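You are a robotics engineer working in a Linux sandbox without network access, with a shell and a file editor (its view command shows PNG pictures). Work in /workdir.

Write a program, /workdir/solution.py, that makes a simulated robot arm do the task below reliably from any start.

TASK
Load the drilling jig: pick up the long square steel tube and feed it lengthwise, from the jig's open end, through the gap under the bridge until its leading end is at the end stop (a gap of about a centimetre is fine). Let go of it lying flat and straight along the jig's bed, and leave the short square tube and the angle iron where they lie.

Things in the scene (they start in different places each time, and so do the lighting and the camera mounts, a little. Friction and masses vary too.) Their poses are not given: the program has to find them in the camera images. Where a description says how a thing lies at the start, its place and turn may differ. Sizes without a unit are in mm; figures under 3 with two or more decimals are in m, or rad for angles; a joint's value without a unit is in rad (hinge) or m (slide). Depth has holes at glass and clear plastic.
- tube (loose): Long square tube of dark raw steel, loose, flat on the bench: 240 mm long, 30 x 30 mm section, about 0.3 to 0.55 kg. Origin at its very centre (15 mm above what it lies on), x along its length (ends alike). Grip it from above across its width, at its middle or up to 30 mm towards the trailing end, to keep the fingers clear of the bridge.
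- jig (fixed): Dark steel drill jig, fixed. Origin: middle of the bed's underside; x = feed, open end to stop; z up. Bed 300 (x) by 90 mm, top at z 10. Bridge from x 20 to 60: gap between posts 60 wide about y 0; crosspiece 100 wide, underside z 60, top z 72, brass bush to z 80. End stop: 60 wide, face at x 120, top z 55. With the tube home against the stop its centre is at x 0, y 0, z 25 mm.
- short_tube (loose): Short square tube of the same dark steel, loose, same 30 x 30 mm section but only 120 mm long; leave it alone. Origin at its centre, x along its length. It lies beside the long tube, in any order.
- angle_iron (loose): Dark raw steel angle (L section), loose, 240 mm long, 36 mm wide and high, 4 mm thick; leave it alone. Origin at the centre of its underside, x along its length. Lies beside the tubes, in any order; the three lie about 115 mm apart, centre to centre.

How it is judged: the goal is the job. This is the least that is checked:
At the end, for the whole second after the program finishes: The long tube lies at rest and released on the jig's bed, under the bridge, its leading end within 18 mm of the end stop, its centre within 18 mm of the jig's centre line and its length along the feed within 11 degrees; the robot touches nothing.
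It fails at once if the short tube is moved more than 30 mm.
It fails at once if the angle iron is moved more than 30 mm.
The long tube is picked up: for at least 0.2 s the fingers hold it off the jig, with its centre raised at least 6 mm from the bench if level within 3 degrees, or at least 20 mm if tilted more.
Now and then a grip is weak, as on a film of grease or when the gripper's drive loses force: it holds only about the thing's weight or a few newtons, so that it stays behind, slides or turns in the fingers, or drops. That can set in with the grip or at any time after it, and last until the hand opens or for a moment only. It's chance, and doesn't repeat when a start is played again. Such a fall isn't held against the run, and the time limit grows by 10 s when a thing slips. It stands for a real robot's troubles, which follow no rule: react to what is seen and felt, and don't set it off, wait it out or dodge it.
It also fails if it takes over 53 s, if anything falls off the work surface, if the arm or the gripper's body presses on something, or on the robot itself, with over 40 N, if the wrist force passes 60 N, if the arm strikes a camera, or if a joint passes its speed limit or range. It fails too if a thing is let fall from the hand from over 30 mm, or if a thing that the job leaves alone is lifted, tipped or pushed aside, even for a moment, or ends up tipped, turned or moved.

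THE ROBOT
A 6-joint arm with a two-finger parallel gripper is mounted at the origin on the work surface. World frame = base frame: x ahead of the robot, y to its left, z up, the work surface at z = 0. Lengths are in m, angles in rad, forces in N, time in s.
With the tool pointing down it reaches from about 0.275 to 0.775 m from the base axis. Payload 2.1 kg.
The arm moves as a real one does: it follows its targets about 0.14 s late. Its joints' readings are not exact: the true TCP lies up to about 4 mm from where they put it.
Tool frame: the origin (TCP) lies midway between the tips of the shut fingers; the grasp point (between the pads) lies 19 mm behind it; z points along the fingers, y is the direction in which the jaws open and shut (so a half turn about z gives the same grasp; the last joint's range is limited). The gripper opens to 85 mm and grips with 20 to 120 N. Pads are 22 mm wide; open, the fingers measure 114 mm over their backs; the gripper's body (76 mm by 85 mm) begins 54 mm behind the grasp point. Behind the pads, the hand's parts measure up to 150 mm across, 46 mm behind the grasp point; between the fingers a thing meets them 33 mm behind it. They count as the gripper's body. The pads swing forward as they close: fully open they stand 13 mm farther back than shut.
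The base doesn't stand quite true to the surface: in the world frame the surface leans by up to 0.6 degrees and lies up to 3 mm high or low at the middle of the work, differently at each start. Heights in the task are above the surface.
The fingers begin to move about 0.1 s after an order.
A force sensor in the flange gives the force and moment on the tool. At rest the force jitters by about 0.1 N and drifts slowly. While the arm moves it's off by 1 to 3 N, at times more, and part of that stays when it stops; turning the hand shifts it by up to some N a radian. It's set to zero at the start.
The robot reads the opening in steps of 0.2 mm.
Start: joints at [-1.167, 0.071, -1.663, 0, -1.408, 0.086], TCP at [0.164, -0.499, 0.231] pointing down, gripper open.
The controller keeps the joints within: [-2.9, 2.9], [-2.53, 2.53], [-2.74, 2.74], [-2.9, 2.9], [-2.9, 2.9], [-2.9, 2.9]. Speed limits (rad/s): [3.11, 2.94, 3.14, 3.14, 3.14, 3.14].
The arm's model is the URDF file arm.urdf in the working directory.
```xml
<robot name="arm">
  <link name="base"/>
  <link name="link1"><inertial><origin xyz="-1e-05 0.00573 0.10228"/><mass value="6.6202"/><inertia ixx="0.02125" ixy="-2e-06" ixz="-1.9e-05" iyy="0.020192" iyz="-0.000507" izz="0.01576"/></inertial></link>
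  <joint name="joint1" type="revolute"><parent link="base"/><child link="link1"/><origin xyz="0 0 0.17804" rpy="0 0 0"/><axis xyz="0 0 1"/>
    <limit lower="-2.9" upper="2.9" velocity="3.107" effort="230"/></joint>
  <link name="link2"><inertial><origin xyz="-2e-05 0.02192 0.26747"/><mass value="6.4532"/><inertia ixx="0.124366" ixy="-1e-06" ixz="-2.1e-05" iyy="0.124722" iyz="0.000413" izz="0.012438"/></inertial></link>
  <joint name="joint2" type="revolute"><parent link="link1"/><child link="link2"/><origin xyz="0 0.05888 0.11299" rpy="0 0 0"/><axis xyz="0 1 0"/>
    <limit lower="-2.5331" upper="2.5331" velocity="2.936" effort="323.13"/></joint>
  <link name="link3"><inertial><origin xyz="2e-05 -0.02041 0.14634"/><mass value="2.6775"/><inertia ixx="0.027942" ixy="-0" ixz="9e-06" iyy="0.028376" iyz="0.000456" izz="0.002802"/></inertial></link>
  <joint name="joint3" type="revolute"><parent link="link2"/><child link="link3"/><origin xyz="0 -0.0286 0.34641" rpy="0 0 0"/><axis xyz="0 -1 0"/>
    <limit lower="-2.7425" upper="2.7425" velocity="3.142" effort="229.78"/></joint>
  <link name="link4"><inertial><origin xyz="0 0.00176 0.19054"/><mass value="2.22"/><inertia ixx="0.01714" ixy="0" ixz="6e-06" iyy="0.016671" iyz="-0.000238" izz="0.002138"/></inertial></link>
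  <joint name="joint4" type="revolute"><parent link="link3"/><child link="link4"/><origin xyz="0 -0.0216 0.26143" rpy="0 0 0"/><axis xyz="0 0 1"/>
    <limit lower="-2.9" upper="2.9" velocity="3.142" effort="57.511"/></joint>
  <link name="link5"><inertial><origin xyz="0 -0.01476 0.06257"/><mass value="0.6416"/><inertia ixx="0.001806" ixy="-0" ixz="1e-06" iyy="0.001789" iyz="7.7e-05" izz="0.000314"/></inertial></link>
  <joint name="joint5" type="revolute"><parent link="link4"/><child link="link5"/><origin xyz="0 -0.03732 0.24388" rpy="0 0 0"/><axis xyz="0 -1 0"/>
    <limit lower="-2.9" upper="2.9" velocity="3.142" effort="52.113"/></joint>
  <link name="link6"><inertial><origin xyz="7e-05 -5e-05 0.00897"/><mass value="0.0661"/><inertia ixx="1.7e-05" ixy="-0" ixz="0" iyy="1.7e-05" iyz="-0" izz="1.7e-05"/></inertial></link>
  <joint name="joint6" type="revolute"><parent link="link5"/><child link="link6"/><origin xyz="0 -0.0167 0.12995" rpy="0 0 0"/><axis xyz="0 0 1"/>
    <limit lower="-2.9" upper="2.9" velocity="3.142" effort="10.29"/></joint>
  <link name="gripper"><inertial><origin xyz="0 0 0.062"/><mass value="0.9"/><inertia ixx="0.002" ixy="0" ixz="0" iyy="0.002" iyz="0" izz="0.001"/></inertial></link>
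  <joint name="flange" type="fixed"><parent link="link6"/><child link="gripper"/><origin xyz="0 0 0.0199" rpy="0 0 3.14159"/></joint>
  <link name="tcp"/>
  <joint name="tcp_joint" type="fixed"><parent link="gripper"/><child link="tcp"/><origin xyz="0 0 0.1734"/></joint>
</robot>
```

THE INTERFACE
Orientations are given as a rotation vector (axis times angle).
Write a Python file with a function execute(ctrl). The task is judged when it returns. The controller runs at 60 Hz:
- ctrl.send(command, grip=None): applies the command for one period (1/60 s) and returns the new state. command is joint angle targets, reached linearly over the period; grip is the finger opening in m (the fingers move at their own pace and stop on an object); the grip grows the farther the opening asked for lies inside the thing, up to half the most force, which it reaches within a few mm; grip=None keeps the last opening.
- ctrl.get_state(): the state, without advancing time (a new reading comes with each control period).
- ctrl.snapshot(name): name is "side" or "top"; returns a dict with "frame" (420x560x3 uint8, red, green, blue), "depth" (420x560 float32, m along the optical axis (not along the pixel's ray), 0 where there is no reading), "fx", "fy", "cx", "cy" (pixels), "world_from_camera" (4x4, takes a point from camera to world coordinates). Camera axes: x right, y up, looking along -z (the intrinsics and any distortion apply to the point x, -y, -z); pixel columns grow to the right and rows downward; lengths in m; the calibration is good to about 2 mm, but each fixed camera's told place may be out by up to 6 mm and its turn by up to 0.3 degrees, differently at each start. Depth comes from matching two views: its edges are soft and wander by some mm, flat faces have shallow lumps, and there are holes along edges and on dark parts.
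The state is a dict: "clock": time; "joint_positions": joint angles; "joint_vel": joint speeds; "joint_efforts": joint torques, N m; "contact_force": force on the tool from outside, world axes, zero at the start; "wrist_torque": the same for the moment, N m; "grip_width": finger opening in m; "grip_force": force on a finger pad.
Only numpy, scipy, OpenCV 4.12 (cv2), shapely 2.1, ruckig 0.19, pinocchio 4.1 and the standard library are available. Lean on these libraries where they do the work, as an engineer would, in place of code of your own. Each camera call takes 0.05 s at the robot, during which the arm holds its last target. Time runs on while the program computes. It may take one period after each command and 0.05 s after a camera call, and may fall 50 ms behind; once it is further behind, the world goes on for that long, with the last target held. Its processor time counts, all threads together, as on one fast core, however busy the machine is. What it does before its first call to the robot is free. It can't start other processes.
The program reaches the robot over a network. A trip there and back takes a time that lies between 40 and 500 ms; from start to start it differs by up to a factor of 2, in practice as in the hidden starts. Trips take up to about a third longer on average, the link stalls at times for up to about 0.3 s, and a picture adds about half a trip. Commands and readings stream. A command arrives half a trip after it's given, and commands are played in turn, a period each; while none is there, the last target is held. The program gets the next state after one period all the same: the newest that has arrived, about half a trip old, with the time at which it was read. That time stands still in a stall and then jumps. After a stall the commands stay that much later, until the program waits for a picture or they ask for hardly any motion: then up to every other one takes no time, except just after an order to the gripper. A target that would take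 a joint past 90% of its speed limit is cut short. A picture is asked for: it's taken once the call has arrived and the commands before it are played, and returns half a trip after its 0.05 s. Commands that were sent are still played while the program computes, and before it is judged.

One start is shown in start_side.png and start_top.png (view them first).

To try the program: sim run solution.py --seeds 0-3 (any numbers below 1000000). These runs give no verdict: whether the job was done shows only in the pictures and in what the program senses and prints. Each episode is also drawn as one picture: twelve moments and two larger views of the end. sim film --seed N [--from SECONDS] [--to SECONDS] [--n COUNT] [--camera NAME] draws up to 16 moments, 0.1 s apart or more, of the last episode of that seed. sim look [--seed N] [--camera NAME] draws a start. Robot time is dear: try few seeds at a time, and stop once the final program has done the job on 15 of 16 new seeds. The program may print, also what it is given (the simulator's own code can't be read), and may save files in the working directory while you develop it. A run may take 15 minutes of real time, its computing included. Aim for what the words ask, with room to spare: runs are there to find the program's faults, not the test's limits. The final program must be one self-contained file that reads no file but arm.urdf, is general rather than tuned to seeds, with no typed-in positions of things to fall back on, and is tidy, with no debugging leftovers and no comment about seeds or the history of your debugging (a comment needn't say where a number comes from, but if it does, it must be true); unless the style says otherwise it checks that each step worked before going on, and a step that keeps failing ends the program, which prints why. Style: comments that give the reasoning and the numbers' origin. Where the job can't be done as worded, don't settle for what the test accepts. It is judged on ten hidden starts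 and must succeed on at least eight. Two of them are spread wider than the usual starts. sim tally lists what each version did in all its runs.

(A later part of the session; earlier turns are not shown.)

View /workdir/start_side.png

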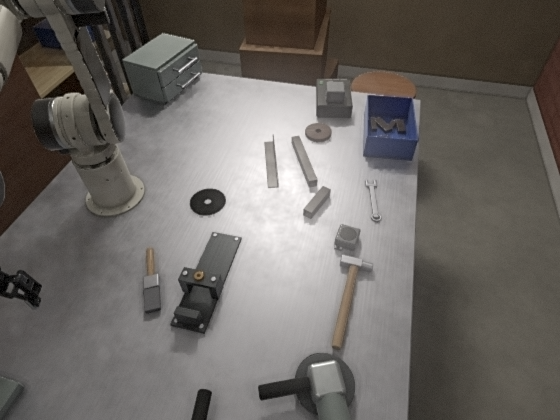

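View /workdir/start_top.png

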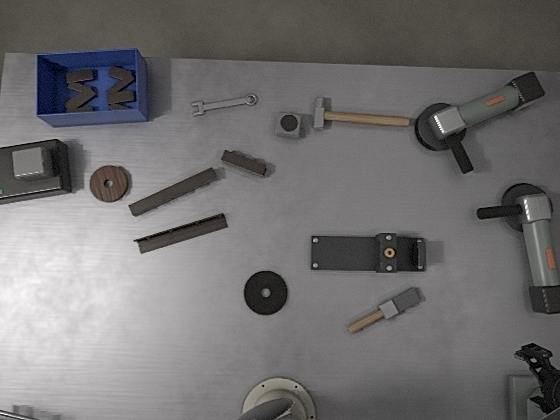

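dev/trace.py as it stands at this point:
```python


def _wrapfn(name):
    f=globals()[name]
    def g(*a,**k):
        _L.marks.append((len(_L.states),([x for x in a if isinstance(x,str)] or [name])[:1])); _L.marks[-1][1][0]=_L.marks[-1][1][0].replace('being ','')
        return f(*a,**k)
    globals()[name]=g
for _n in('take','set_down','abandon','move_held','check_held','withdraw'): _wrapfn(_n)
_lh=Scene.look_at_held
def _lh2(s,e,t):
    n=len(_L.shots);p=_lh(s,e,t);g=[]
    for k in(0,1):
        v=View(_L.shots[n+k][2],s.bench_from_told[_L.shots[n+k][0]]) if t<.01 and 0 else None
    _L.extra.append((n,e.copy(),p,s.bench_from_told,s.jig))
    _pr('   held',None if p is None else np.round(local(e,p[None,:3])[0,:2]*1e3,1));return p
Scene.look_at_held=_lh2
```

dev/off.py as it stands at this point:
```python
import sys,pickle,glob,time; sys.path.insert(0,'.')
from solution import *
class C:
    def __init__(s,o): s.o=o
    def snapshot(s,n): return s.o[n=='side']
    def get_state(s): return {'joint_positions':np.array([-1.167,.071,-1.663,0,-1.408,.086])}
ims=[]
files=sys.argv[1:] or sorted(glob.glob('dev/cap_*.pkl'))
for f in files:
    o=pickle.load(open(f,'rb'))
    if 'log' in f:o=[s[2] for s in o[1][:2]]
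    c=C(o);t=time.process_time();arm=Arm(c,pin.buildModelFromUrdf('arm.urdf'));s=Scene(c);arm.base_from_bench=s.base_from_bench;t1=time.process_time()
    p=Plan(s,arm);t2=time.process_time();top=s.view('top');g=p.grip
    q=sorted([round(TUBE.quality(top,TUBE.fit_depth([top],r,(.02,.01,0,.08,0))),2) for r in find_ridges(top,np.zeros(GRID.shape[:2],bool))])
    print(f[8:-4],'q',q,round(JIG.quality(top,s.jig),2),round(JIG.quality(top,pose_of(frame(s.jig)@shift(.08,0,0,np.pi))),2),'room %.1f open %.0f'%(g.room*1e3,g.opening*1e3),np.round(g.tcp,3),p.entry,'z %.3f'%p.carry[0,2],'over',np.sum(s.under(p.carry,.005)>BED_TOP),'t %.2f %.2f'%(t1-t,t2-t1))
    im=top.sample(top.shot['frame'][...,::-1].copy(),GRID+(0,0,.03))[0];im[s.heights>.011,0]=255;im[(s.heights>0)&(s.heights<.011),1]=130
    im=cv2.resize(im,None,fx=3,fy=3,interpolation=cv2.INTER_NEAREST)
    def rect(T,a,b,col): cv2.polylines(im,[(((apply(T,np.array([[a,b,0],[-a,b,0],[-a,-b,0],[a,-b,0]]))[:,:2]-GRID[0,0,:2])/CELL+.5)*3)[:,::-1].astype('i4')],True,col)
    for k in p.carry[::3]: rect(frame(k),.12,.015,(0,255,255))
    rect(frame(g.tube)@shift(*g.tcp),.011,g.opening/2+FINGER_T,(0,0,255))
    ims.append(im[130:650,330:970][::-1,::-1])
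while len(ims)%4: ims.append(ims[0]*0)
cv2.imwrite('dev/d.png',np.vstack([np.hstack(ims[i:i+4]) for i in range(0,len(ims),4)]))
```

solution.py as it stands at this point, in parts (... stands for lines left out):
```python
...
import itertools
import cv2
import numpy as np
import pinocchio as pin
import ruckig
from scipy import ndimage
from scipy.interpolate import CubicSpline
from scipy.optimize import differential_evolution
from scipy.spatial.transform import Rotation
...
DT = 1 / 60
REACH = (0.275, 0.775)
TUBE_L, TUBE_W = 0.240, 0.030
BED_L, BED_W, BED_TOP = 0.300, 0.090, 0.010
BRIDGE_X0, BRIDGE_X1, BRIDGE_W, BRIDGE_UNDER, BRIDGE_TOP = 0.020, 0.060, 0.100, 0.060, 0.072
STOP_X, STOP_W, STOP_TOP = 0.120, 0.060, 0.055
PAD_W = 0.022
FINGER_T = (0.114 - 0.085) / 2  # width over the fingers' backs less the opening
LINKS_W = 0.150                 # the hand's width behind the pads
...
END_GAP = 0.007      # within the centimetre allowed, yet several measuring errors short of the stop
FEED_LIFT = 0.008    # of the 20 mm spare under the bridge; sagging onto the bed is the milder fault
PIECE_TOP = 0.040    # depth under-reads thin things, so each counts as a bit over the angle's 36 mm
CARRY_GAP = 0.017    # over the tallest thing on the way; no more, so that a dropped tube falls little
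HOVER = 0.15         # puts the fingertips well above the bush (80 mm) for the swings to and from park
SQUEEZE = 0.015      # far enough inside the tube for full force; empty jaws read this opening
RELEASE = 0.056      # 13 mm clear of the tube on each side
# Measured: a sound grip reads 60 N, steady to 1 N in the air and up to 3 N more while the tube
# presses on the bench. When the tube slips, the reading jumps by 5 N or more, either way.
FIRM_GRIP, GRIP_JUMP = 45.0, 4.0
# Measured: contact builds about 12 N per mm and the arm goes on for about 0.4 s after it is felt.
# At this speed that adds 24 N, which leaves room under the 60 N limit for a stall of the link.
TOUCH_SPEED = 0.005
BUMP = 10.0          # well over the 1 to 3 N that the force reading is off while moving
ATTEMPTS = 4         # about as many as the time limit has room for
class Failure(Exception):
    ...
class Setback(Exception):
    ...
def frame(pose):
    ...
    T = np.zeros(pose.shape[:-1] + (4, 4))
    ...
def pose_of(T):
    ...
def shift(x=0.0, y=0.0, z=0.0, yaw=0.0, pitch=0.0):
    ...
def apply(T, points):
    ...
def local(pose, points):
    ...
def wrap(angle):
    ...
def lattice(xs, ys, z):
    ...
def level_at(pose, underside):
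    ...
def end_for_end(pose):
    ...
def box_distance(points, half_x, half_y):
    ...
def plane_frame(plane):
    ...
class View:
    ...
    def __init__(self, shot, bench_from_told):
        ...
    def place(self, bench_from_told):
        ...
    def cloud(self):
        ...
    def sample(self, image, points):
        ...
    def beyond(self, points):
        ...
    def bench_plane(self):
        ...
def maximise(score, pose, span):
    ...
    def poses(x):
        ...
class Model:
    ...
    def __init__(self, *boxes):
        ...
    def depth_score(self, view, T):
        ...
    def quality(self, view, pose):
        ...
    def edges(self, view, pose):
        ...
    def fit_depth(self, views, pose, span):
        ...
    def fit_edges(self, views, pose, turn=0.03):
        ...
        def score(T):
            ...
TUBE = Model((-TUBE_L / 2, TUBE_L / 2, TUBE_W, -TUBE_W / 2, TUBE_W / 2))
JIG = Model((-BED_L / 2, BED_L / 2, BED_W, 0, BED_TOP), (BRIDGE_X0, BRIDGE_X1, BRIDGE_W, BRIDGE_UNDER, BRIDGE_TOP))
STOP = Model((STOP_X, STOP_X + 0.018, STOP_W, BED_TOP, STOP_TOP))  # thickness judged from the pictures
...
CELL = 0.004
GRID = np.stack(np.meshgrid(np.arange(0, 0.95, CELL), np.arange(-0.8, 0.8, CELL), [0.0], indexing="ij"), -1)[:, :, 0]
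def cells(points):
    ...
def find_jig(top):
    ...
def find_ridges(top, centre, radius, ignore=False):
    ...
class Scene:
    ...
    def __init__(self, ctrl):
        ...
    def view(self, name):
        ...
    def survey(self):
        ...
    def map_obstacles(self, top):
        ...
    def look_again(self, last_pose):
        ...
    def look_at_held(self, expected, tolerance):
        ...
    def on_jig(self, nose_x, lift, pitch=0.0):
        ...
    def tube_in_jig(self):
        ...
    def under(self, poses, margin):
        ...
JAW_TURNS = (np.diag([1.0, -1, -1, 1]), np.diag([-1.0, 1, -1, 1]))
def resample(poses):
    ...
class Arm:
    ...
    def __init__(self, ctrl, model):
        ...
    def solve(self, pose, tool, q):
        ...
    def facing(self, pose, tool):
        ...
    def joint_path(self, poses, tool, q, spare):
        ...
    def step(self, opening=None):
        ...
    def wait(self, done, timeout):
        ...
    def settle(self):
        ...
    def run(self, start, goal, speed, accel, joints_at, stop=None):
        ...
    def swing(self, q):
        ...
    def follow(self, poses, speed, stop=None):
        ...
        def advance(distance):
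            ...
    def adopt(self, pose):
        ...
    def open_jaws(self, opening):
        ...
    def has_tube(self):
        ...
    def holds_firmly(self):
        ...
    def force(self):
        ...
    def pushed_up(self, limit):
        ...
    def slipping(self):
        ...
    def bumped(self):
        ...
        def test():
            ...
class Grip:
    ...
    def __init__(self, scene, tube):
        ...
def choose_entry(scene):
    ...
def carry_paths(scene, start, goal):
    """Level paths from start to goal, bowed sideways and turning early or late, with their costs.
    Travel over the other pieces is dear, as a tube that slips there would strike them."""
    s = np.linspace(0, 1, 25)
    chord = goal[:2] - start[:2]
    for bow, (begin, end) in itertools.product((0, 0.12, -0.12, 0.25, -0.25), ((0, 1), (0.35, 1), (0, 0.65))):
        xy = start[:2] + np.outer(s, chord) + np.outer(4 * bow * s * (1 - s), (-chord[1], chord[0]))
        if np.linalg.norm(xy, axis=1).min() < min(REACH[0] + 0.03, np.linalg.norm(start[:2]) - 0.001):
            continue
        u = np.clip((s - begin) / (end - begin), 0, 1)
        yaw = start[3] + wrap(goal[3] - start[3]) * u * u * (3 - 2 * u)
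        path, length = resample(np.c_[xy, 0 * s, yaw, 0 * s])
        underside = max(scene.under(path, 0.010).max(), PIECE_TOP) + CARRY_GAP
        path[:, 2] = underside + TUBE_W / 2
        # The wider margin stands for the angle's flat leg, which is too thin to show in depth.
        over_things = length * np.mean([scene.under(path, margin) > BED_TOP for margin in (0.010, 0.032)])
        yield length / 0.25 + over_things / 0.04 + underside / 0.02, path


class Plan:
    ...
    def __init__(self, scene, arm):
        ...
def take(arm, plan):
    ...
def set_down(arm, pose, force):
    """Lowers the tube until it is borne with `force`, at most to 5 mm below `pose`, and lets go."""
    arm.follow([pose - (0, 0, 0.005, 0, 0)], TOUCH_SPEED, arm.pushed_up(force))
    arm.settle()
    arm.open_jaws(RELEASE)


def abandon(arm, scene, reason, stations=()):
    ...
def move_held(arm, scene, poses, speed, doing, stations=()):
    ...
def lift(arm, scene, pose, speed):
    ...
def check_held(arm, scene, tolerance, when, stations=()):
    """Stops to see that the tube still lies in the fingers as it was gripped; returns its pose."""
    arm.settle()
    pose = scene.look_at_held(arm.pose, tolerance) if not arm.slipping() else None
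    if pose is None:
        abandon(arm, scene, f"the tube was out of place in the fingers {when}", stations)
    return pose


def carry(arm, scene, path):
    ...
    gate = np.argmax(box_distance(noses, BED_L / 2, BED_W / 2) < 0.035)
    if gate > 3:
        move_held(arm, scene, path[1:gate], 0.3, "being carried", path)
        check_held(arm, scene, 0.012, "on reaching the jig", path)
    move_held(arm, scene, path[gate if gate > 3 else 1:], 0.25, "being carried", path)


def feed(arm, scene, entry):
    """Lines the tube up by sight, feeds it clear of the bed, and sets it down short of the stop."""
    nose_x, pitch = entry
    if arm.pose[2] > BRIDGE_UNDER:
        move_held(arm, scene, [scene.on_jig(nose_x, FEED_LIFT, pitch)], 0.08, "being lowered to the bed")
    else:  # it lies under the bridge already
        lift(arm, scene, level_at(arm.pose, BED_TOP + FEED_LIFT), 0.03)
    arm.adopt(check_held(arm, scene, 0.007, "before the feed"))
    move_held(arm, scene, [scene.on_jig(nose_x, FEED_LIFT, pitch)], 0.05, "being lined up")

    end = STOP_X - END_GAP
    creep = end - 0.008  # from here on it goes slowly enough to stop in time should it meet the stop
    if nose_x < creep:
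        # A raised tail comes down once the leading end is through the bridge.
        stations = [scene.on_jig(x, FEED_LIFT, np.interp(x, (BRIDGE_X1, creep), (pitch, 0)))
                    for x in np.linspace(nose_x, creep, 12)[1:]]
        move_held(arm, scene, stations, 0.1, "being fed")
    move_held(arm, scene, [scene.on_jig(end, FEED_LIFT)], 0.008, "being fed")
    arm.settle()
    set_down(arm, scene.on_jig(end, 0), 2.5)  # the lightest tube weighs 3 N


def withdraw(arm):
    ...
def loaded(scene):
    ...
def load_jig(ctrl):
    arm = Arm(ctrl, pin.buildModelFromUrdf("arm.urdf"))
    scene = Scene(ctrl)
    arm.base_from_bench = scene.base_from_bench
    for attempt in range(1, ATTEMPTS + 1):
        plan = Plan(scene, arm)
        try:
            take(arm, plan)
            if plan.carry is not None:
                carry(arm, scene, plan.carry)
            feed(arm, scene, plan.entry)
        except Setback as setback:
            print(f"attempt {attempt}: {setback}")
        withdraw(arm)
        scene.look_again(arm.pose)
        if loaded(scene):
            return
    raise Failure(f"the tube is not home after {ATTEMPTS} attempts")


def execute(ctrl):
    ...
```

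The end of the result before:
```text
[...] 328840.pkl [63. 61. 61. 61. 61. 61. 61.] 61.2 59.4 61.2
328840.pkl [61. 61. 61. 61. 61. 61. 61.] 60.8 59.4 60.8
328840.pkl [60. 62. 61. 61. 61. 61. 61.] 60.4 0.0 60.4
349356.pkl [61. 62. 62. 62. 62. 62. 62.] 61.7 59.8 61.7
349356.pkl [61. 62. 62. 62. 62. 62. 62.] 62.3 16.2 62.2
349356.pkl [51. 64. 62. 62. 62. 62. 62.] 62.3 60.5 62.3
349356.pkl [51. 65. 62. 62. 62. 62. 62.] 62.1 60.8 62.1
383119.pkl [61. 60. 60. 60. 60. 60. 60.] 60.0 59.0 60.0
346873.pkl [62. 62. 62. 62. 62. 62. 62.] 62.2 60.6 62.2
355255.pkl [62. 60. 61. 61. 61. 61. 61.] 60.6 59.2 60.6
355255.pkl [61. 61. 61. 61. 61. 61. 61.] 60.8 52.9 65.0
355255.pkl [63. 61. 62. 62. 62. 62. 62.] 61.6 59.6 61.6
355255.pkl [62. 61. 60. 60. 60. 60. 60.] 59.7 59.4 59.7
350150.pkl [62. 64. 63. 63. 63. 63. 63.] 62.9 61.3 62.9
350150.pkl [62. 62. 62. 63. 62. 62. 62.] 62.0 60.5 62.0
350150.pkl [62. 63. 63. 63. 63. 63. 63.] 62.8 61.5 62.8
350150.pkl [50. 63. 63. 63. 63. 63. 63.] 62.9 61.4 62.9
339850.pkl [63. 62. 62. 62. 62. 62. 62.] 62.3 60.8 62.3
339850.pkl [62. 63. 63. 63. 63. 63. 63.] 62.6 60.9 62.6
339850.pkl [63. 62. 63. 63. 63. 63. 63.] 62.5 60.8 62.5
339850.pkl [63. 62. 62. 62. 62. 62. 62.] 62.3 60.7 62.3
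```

```bash
cd /workdir; python3 - <<'E'
s=open('solution.py').read()
def R(a,b):
    global s
    assert s.count(a)==1,(s.count(a),a); s=s.replace(a,b)
R("45.0, 4.0","45.0, 3.5")
R("up to 3 N more while the tube\n# presses on the bench. When the tube slips, the reading jumps by 5 N or more, either way.","2 N more while the tube\n# presses on the bench. In the slips seen, the reading jumped by 5 N or more, either way.")
R('''{when}", stations)
    return pose''','''{when}", stations)
    arm.sound_grip = arm.state["grip_force"]
    return pose''')
open('solution.py','w').write(s)
E
sed -i "s/'take','set_down'/'take','lift','set_down'/" dev/trace.py; sed -i 's/np.zeros(GRID.shape\[:2\],bool)/(0,0),.815/' dev/off.py
cat solution.py dev/log.py dev/trace.py > dev/t.py; sim run dev/t.py --seeds 3,7,12
```

```text
seed 3: ran (25.27 s, 0.88 s of it while the program computed)
  peaks (forces smoothed over 0.04 s; joint_speed as a share of its limit): {'wrist_N': 14.52, 'joint_speed': 0.58}
  printed:
       held [2.5 1.5]
       held [ 2.5 -0. ]
       held [ 3.  -0.9]
    [23.9] tube: 8.9 mm from the stop, 1.4 mm off the centre line, -0.6 degrees askew, underside at 10.0 mm
    [23.9] done: the tube lies on the bed, under the bridge, at the stop
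    dev/log_350150.pkl
seed 7: ran (22.28 s, 1.01 s of it while the program computed)
  peaks (forces smoothed over 0.04 s; joint_speed as a share of its limit): {'wrist_N': 18.5, 'joint_speed': 0.58}
  printed:
       held [ 2.7 -1.1]
       held [ 1.8 -0.9]
       held [ 0.6 -1.6]
    [20.9] tube: 7.6 mm from the stop, 0.4 mm off the centre line, 0.0 degrees askew, underside at 10.0 mm
    [20.9] done: the tube lies on the bed, under the bridge, at the stop
    dev/log_328840.pkl
seed 12: ran (23.99 s, 1.06 s of it while the program computed)
  peaks (forces smoothed over 0.04 s; joint_speed as a share of its limit): {'wrist_N': 19.66, 'joint_speed': 0.58}
  printed:
       held [ 0.6 -3. ]
       held [-2.  -3.2]
       held [ 0.7 -3.2]
    [22.5] tube: 6.4 mm from the stop, -0.1 mm off the centre line, 0.4 degrees askew, underside at 10.0 mm
    [22.5] done: the tube lies on the bed, under the bridge, at the stop
    dev/log_349356.pkl
seed 3 drawn, picture: /workdir/pics/film_29_3.png
seed 7 drawn, picture: /workdir/pics/film_29_7.png
seed 12 drawn, picture: /workdir/pics/film_29_12.png
3 run
```

```bash
cd /workdir; cat > dev/inj.py <<'E'


# key: camera id -> (mark, nth, delay steps, duration steps, opening, hide from program)
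_SC=__SC__
_send=_Log.send
def _send2(s,q,grip=None):
    sc=_SC.get(int(abs(s.shots[0][2]['world_from_camera'][0,3])*1e6))
    if not sc or sc=='tilt': return _send(s,q,grip)
    m=[k for k,a in s.marks if a[0]==sc[0]]
    n=len(s.states)-(m[sc[1]]+sc[2]) if len(m)>sc[1] else -1
    if n==0: grip=sc[4]; _pr('   inject')
    if n==sc[3] and grip is None and not any(g for _,g,_ in s.states[-n+1:]): grip=SQUEEZE
    r=_send(s,q,grip)
    if sc[5] and 0<=n<sc[3]+45:
        if n==0: s.keep=(r['grip_force'],r['grip_width'])
        r=dict(r,grip_force=s.keep[0],grip_width=s.keep[1])
    if sc[5] and n>=sc[3]+45 and r['grip_force']>45 and not any(a[0]=='withdraw' for k,a in s.marks): r=dict(r,grip_force=s.keep[0])
    return r
_Log.send=_send2
_ce=choose_entry
def choose_entry(scene):
    return (0.0,0.15) if _SC.get(int(abs(_L.shots[0][2]['world_from_camera'][0,3])*1e6))=='tilt' else _ce(scene)
E
mk(){ (cat solution.py dev/log.py dev/trace.py; sed "s/__SC__/$1/" dev/inj.py) > dev/t.py; }
mk "{350150:('carried',0,50,6,0.0305,True),328840:('fed',0,45,20,0.032,False),349356:'tilt',347414:('lowered to the bed',0,25,20,0.033,False)}"
sim run dev/t.py --seeds 1,3,7,12
```

```text
seed 1: ran (34.37 s, 1.25 s of it while the program computed)
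  peaks (forces smoothed over 0.04 s; joint_speed as a share of its limit): {'wrist_N': 17.45, 'joint_speed': 0.58}
  printed:
       held [0.2 2.6]
       held [-2.6 -0.8]
       inject
    [12.0] attempt 1: the tube slipped while being lowered to the bed
    [15.2] tube: 165.6 mm from the stop, -2.6 mm off the centre line, -8.6 degrees askew, underside at 8.8 mm
       held [-0.1 -1.3]
       held [ 0.2 -0.1]
    [32.9] tube: 7.4 mm from the stop, -1.2 mm off the centre line, 0.3 degrees askew, underside at 10.0 mm
    [32.9] done: the tube lies on the bed, under the bridge, at the stop
    dev/log_347414.pkl
seed 3: ran (43.2 s, 1.83 s of it while the program computed)
  peaks (forces smoothed over 0.04 s; joint_speed as a share of its limit): {'wrist_N': 15.04, 'joint_speed': 0.58}
  printed:
       held [2.6 1.5]
       inject
    [8.9] attempt 1: the tube slipped while being carried
    [12.1] tube: 437.4 mm from the stop, 126.5 mm off the centre line, 78.8 degrees askew, underside at 14.2 mm
    [16.9] attempt 2: the tube slipped while being lifted
    [20.0] tube: 434.5 mm from the stop, 128.2 mm off the centre line, 78.1 degrees askew, underside at 13.3 mm
       held [2.4 1.8]
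       held [0.8 0.7]
       held [ 2.6 -0.4]
    [41.7] tube: 9.1 mm from the stop, 1.1 mm off the centre line, -0.1 degrees askew, underside at 10.0 mm
    [41.7] done: the tube lies on the bed, under the bridge, at the stop
    dev/log_350150.pkl
seed 7: ran (56.22 s, 1.78 s of it while the program computed)
  peaks (forces smoothed over 0.04 s; joint_speed as a share of its limit): {'wrist_N': 17.56, 'joint_speed': 0.58}
  printed:
       held [ 2.6 -1. ]
    [6.9] attempt 1: the tube slipped while being carried
    [10.0] tube: 254.7 mm from the stop, -46.8 mm off the centre line, -30.1 degrees askew, underside at 0.0 mm
       held [-0.4 -1. ]
       held [ 2.1 -1. ]
       held [-0.  -1.9]
       inject
    [23.6] attempt 2: the tube slipped while being fed
    [26.8] tube: 90.9 mm from the stop, -0.2 mm off the centre line, 0.0 degrees askew, underside at 10.0 mm
       held [ 5.9 -1.9]
    [41.2] tube: 13.8 mm from the stop, 0.5 mm off the centre line, 0.3 degrees askew, underside at 10.0 mm
       held [ 1.  -1.2]
    [54.7] tube: 7.4 mm from the stop, 0.0 mm off the centre line, -0.0 degrees askew, underside at 10.0 mm
    [54.7] done: the tube lies on the bed, under the bridge, at the stop
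    dev/log_328840.pkl
seed 12: ran (23.72 s, 0.53 s of it while the program computed)
  peaks (forces smoothed over 0.04 s; joint_speed as a share of its limit): {'wrist_N': 19.63, 'joint_speed': 0.58}
  printed:
       held [ 0.5 -2.8]
       held [-5.3 -2.9]
       held [ 1.6 -3.1]
    [22.3] tube: 7.3 mm from the stop, -0.2 mm off the centre line, 0.6 degrees askew, underside at 10.0 mm
    [22.3] done: the tube lies on the bed, under the bridge, at the stop
    dev/log_349356.pkl
seed 1 drawn, picture: /workdir/pics/film_33_1.png
seed 3 drawn, picture: /workdir/pics/film_33_3.png
seed 7 drawn, picture: /workdir/pics/film_33_7.png
seed 12 drawn, picture: /workdir/pics/film_33_12.png
4 run
```

```bash
cd /workdir; python3 dev/plot.py dev/log_328840.pkl; cp dev/p.png dev/p2.png; python3 dev/plot.py dev/log_350150.pkl; sim film --seed 3 --from 7 --to 26 --n 16 --camera side
```

View /workdir/dev/p2.png

View /workdir/dev/p.png

View /workdir/dev/s.png

```text
picture: /workdir/pics/part_0_3.png
```

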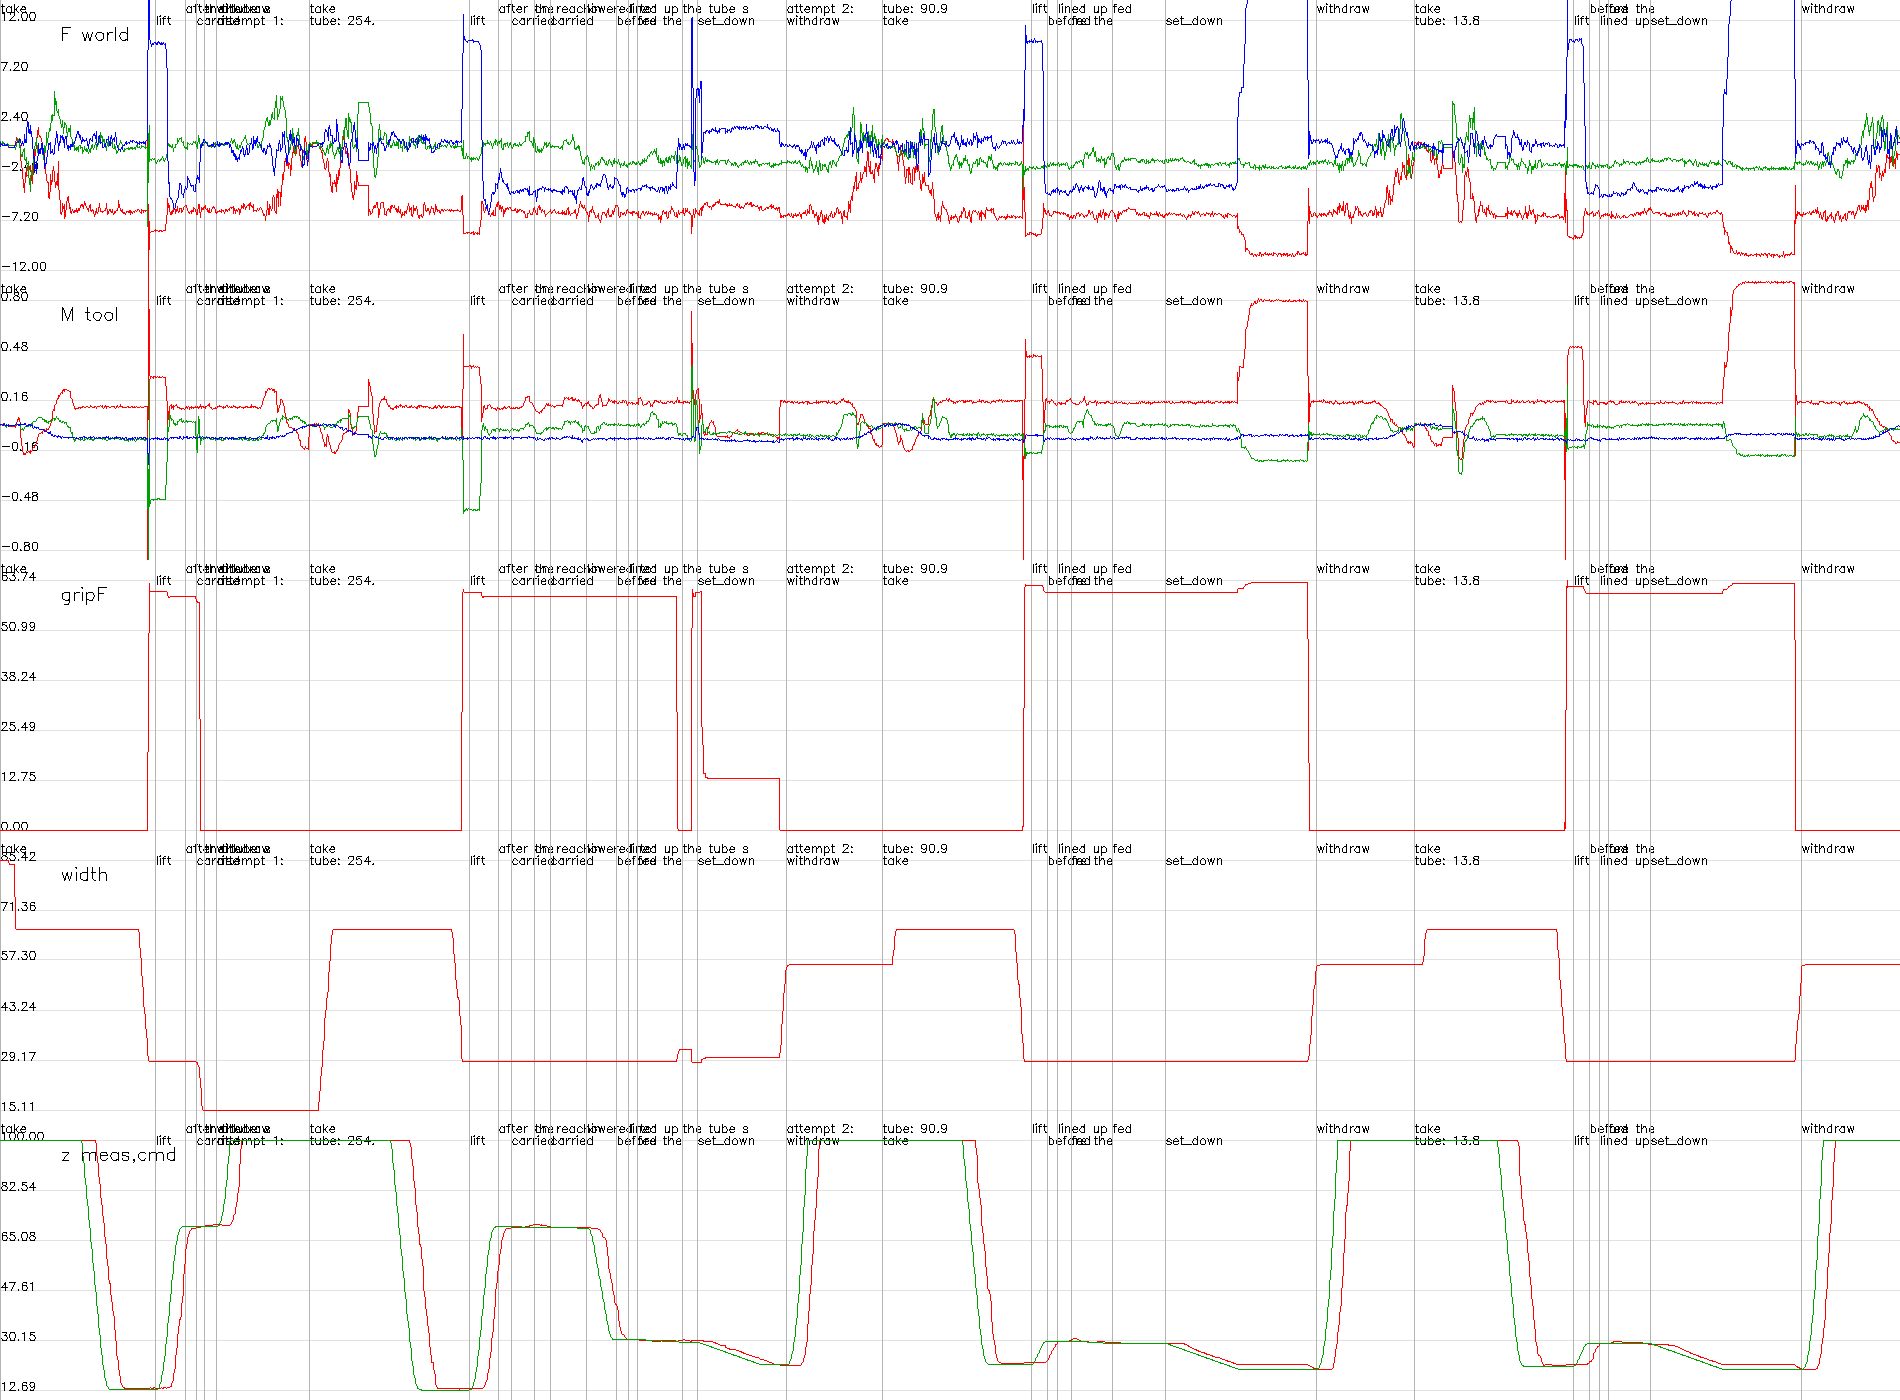

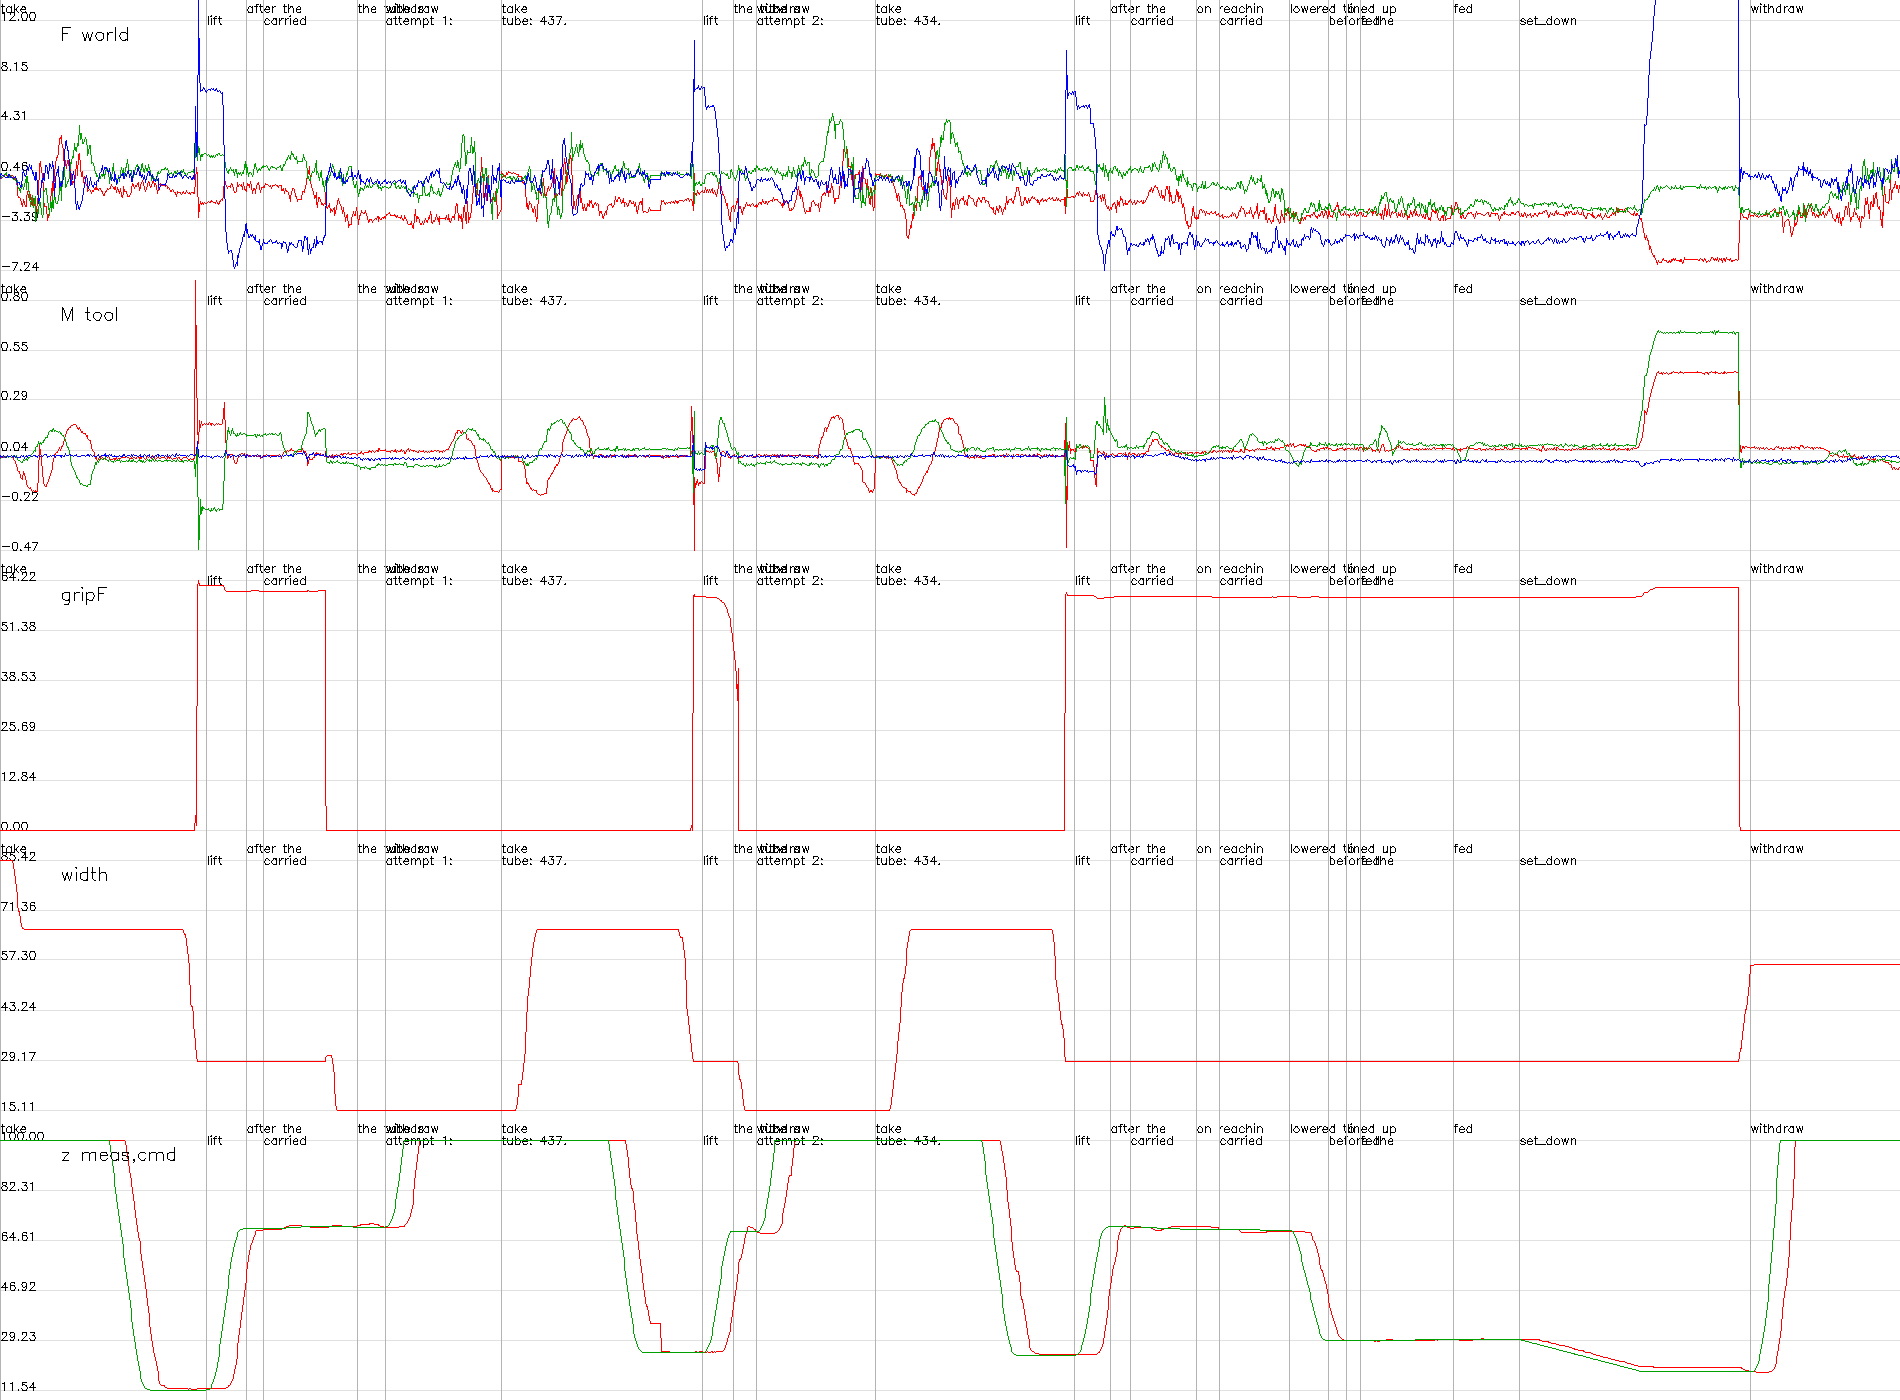

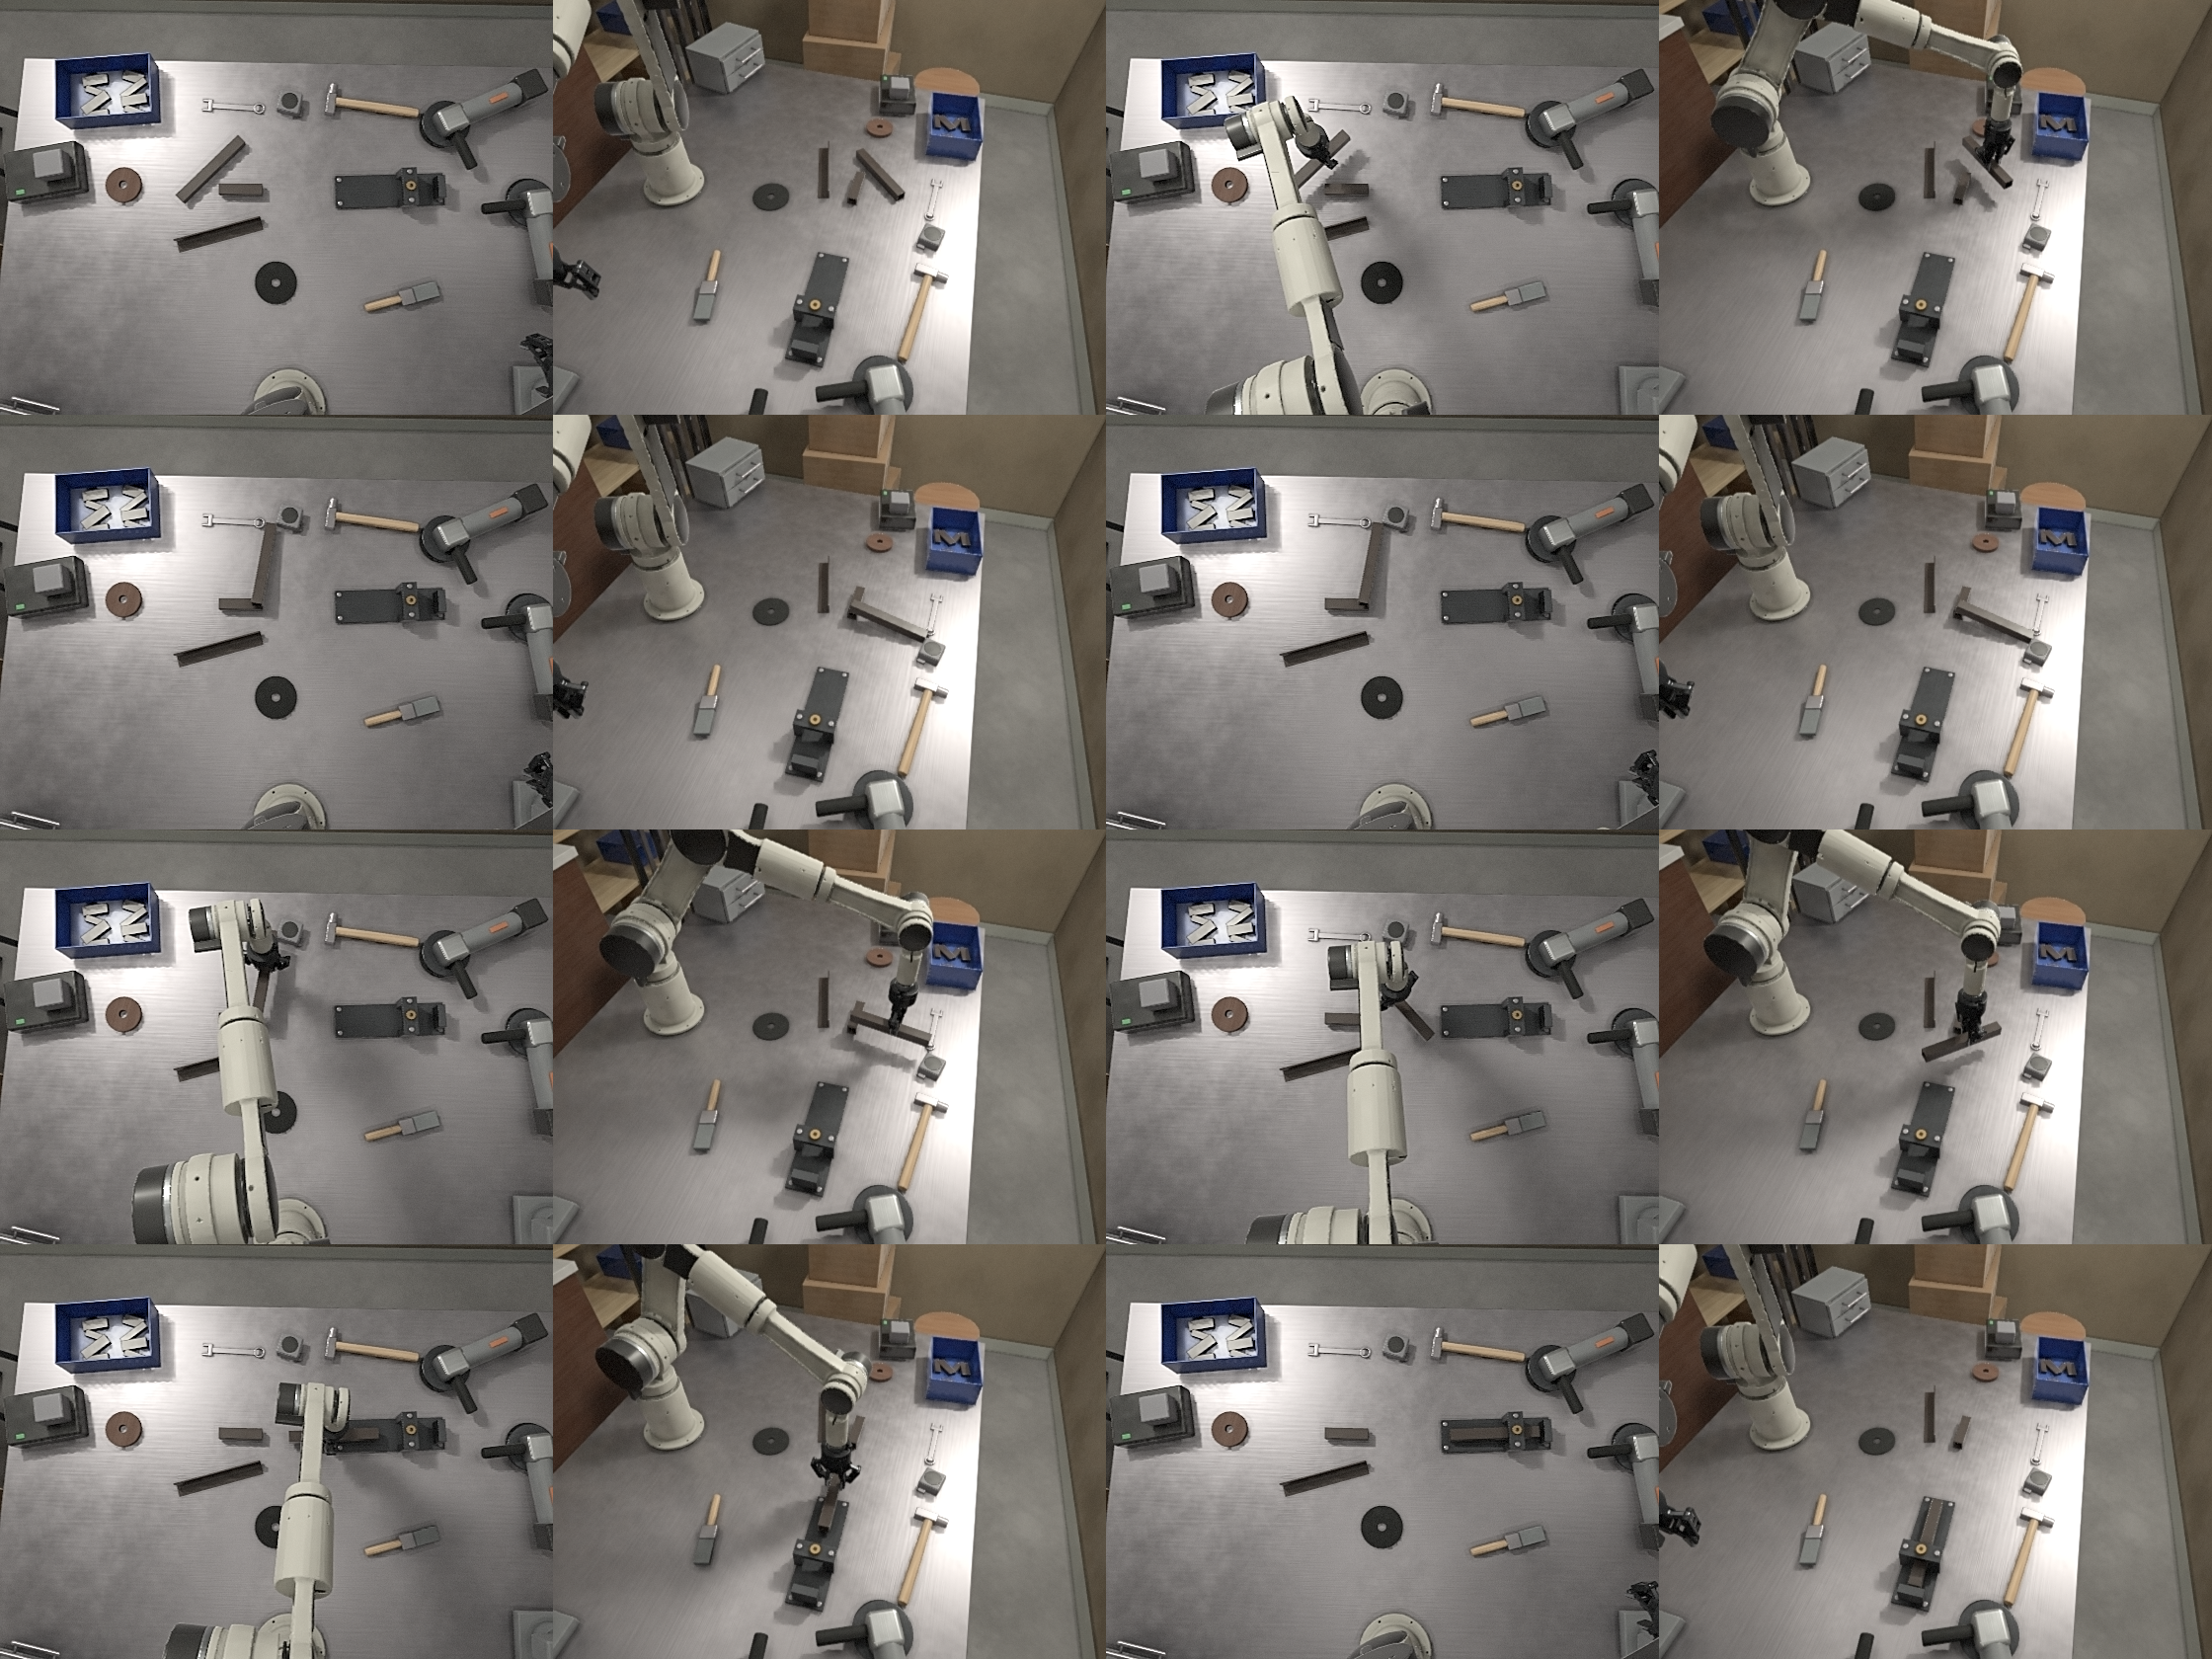

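```bash
cd /workdir; python3 - <<'E'
s=open('solution.py').read()
def R(a,b):
    global s
    assert s.count(a)==1,(s.count(a),a); s=s.replace(a,b)
R('''arm.pushed_up(force))
    arm.settle()
''','''arm.pushed_up(force))
''')
R('''def feed(arm, scene, entry):
    """Lines the tube up by sight, feeds it clear of the bed, and sets it down short of the stop."""
    nose_x, pitch = entry
    if arm.pose[2] > BRIDGE_UNDER:
        move_held(arm, scene, [scene.on_jig(nose_x, FEED_LIFT, pitch)], 0.08, "being lowered to the bed")
    else:  # it lies under the bridge already
        lift(arm, scene, level_at(arm.pose, BED_TOP + FEED_LIFT), 0.03)
    arm.adopt(check_held(arm, scene, 0.007, "before the feed"))
    move_held''','''def lower_to_entry(arm, scene, entry):
    """Brings the carried tube down in front of the bridge and measures it there."""
    nose_x, pitch = entry
    move_held(arm, scene, [scene.on_jig(nose_x, FEED_LIFT, pitch)], 0.08, "being lowered to the bed")
    arm.adopt(check_held(arm, scene, 0.007, "before the feed"))


def raise_off_bed(arm, scene):
    """Takes up a tube that already lies under the bridge. Bridge and arm now hide its ends, so only
    its sideways place is measured anew; gripping does not move it lengthwise."""
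    lift(arm, scene, level_at(arm.pose, BED_TOP + FEED_LIFT), 0.03)
    seen = check_held(arm, scene, np.inf, "before the feed")
    arm.adopt(pose_of(frame(arm.pose) @ shift(y=local(arm.pose, seen[None, :3])[0, 1])))


def feed(arm, scene, entry):
    """Lines the tube up, feeds it clear of the bed, and sets it down short of the stop."""
    nose_x, pitch = entry
    move_held''')
R('''            if plan.carry is not None:
                carry(arm, scene, plan.carry)
''','''            if plan.carry is None:
                raise_off_bed(arm, scene)
            else:
                carry(arm, scene, plan.carry)
                lower_to_entry(arm, scene, plan.entry)
''')
R('''        if np.linalg.norm(xy, axis=1).min() < min(REACH[0] + 0.03, np.linalg.norm(start[:2]) - 0.001):
            continue
''','''        radius = np.linalg.norm(xy, axis=1)
        # A bow must stay well within reach, so that a tube dropped on the way can be taken up again.
        if bow and (radius.min() < min(REACH[0] + 0.03, *radius[[0, -1]])
                    or radius.max() > max(REACH[1] - 0.05, *radius[[0, -1]])):
            continue
''')
open('solution.py','w').write(s)
E
cat > dev/held.py <<'E'
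import sys,pickle,glob; sys.path.insert(0,'.')
from solution import *
for f in sys.argv[1:] or glob.glob('dev/ext_*'):
    S,shots,marks=pickle.load(open(f.replace('ext_','log_'),'rb'))
    for n,e,p,B,jig in pickle.load(open(f,'rb')):
        class C:
            def snapshot(s,name): return shots[n+(name=='side')][2]
        s=Scene.__new__(Scene);s.ctrl=C();s.bench_from_told=B
        q=p if p is not None else e
        nose = lattice(np.linspace(0.060, 0.105, 10), (-0.006, 0, 0.006), TUBE_W / 2);g=[]
        for v in('top','side'):
            G=s.view(v).beyond(apply(frame([q]),nose)).reshape(-1,3).min(1);G=G[G>-.03];g.append((len(G),round(float(np.median(G))*1e3,1) if len(G) else None))
        tol=.012 if e[2]>.06 else .007
        print(f[8:-4],'z%.0f'%(e[2]*1e3),g,p is not None,[s.look_at_held(pose_of(frame(e)@shift(-.016,pitch=-a)@shift(.016)),tol) is None for a in np.radians([12,22,-7])] if not sys.argv[1:] else '')
E
OMP_NUM_THREADS=1 python3 dev/held.py
```

```text
328840 z72 [(10, 0.5), (10, 5.9)] True [True, True, False]
328840 z72 [(10, 0.2), (10, 11.5)] True [True, True, True]
328840 z72 [(10, 0.4), (10, 8.3)] True [True, True, True]
328840 z33 [(10, 1.0), (10, -0.4)] True [True, True, True]
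328840 z33 [(10, -1.0), (7, -3.0)] True [True, True, True]
328840 z33 [(9, 0.7), (10, -0.3)] True [True, True, True]
349356 z72 [(10, 0.4), (10, 3.4)] True [True, True, False]
349356 z72 [(10, 3.9), (10, 2.2)] True [True, True, False]
349356 z51 [(10, -0.3), (10, 1.5)] True [True, True, True]
350150 z72 [(0, None), (10, -0.5)] True [True, True, False]
350150 z72 [(7, 2.2), (10, 2.6)] True [True, True, False]
350150 z72 [(10, -2.4), (10, -0.3)] True [True, True, True]
350150 z33 [(10, -1.1), (10, -1.4)] True [True, True, True]
355255 z72 [(10, 1.0), (10, 6.3)] True [True, True, False]
355255 z72 [(10, 0.1), (10, -0.5)] True [True, True, False]
355255 z33 [(10, 5.4), (10, 4.9)] True [True, True, True]
347414 z72 [(10, 3.8), (10, 1.5)] True [True, True, False]
347414 z72 [(10, 0.9), (10, 4.8)] True [True, True, False]
347414 z72 [(10, 1.1), (10, -4.8)] True [True, True, False]
347414 z33 [(10, 2.0), (10, -2.5)] True [True, True, True]
```

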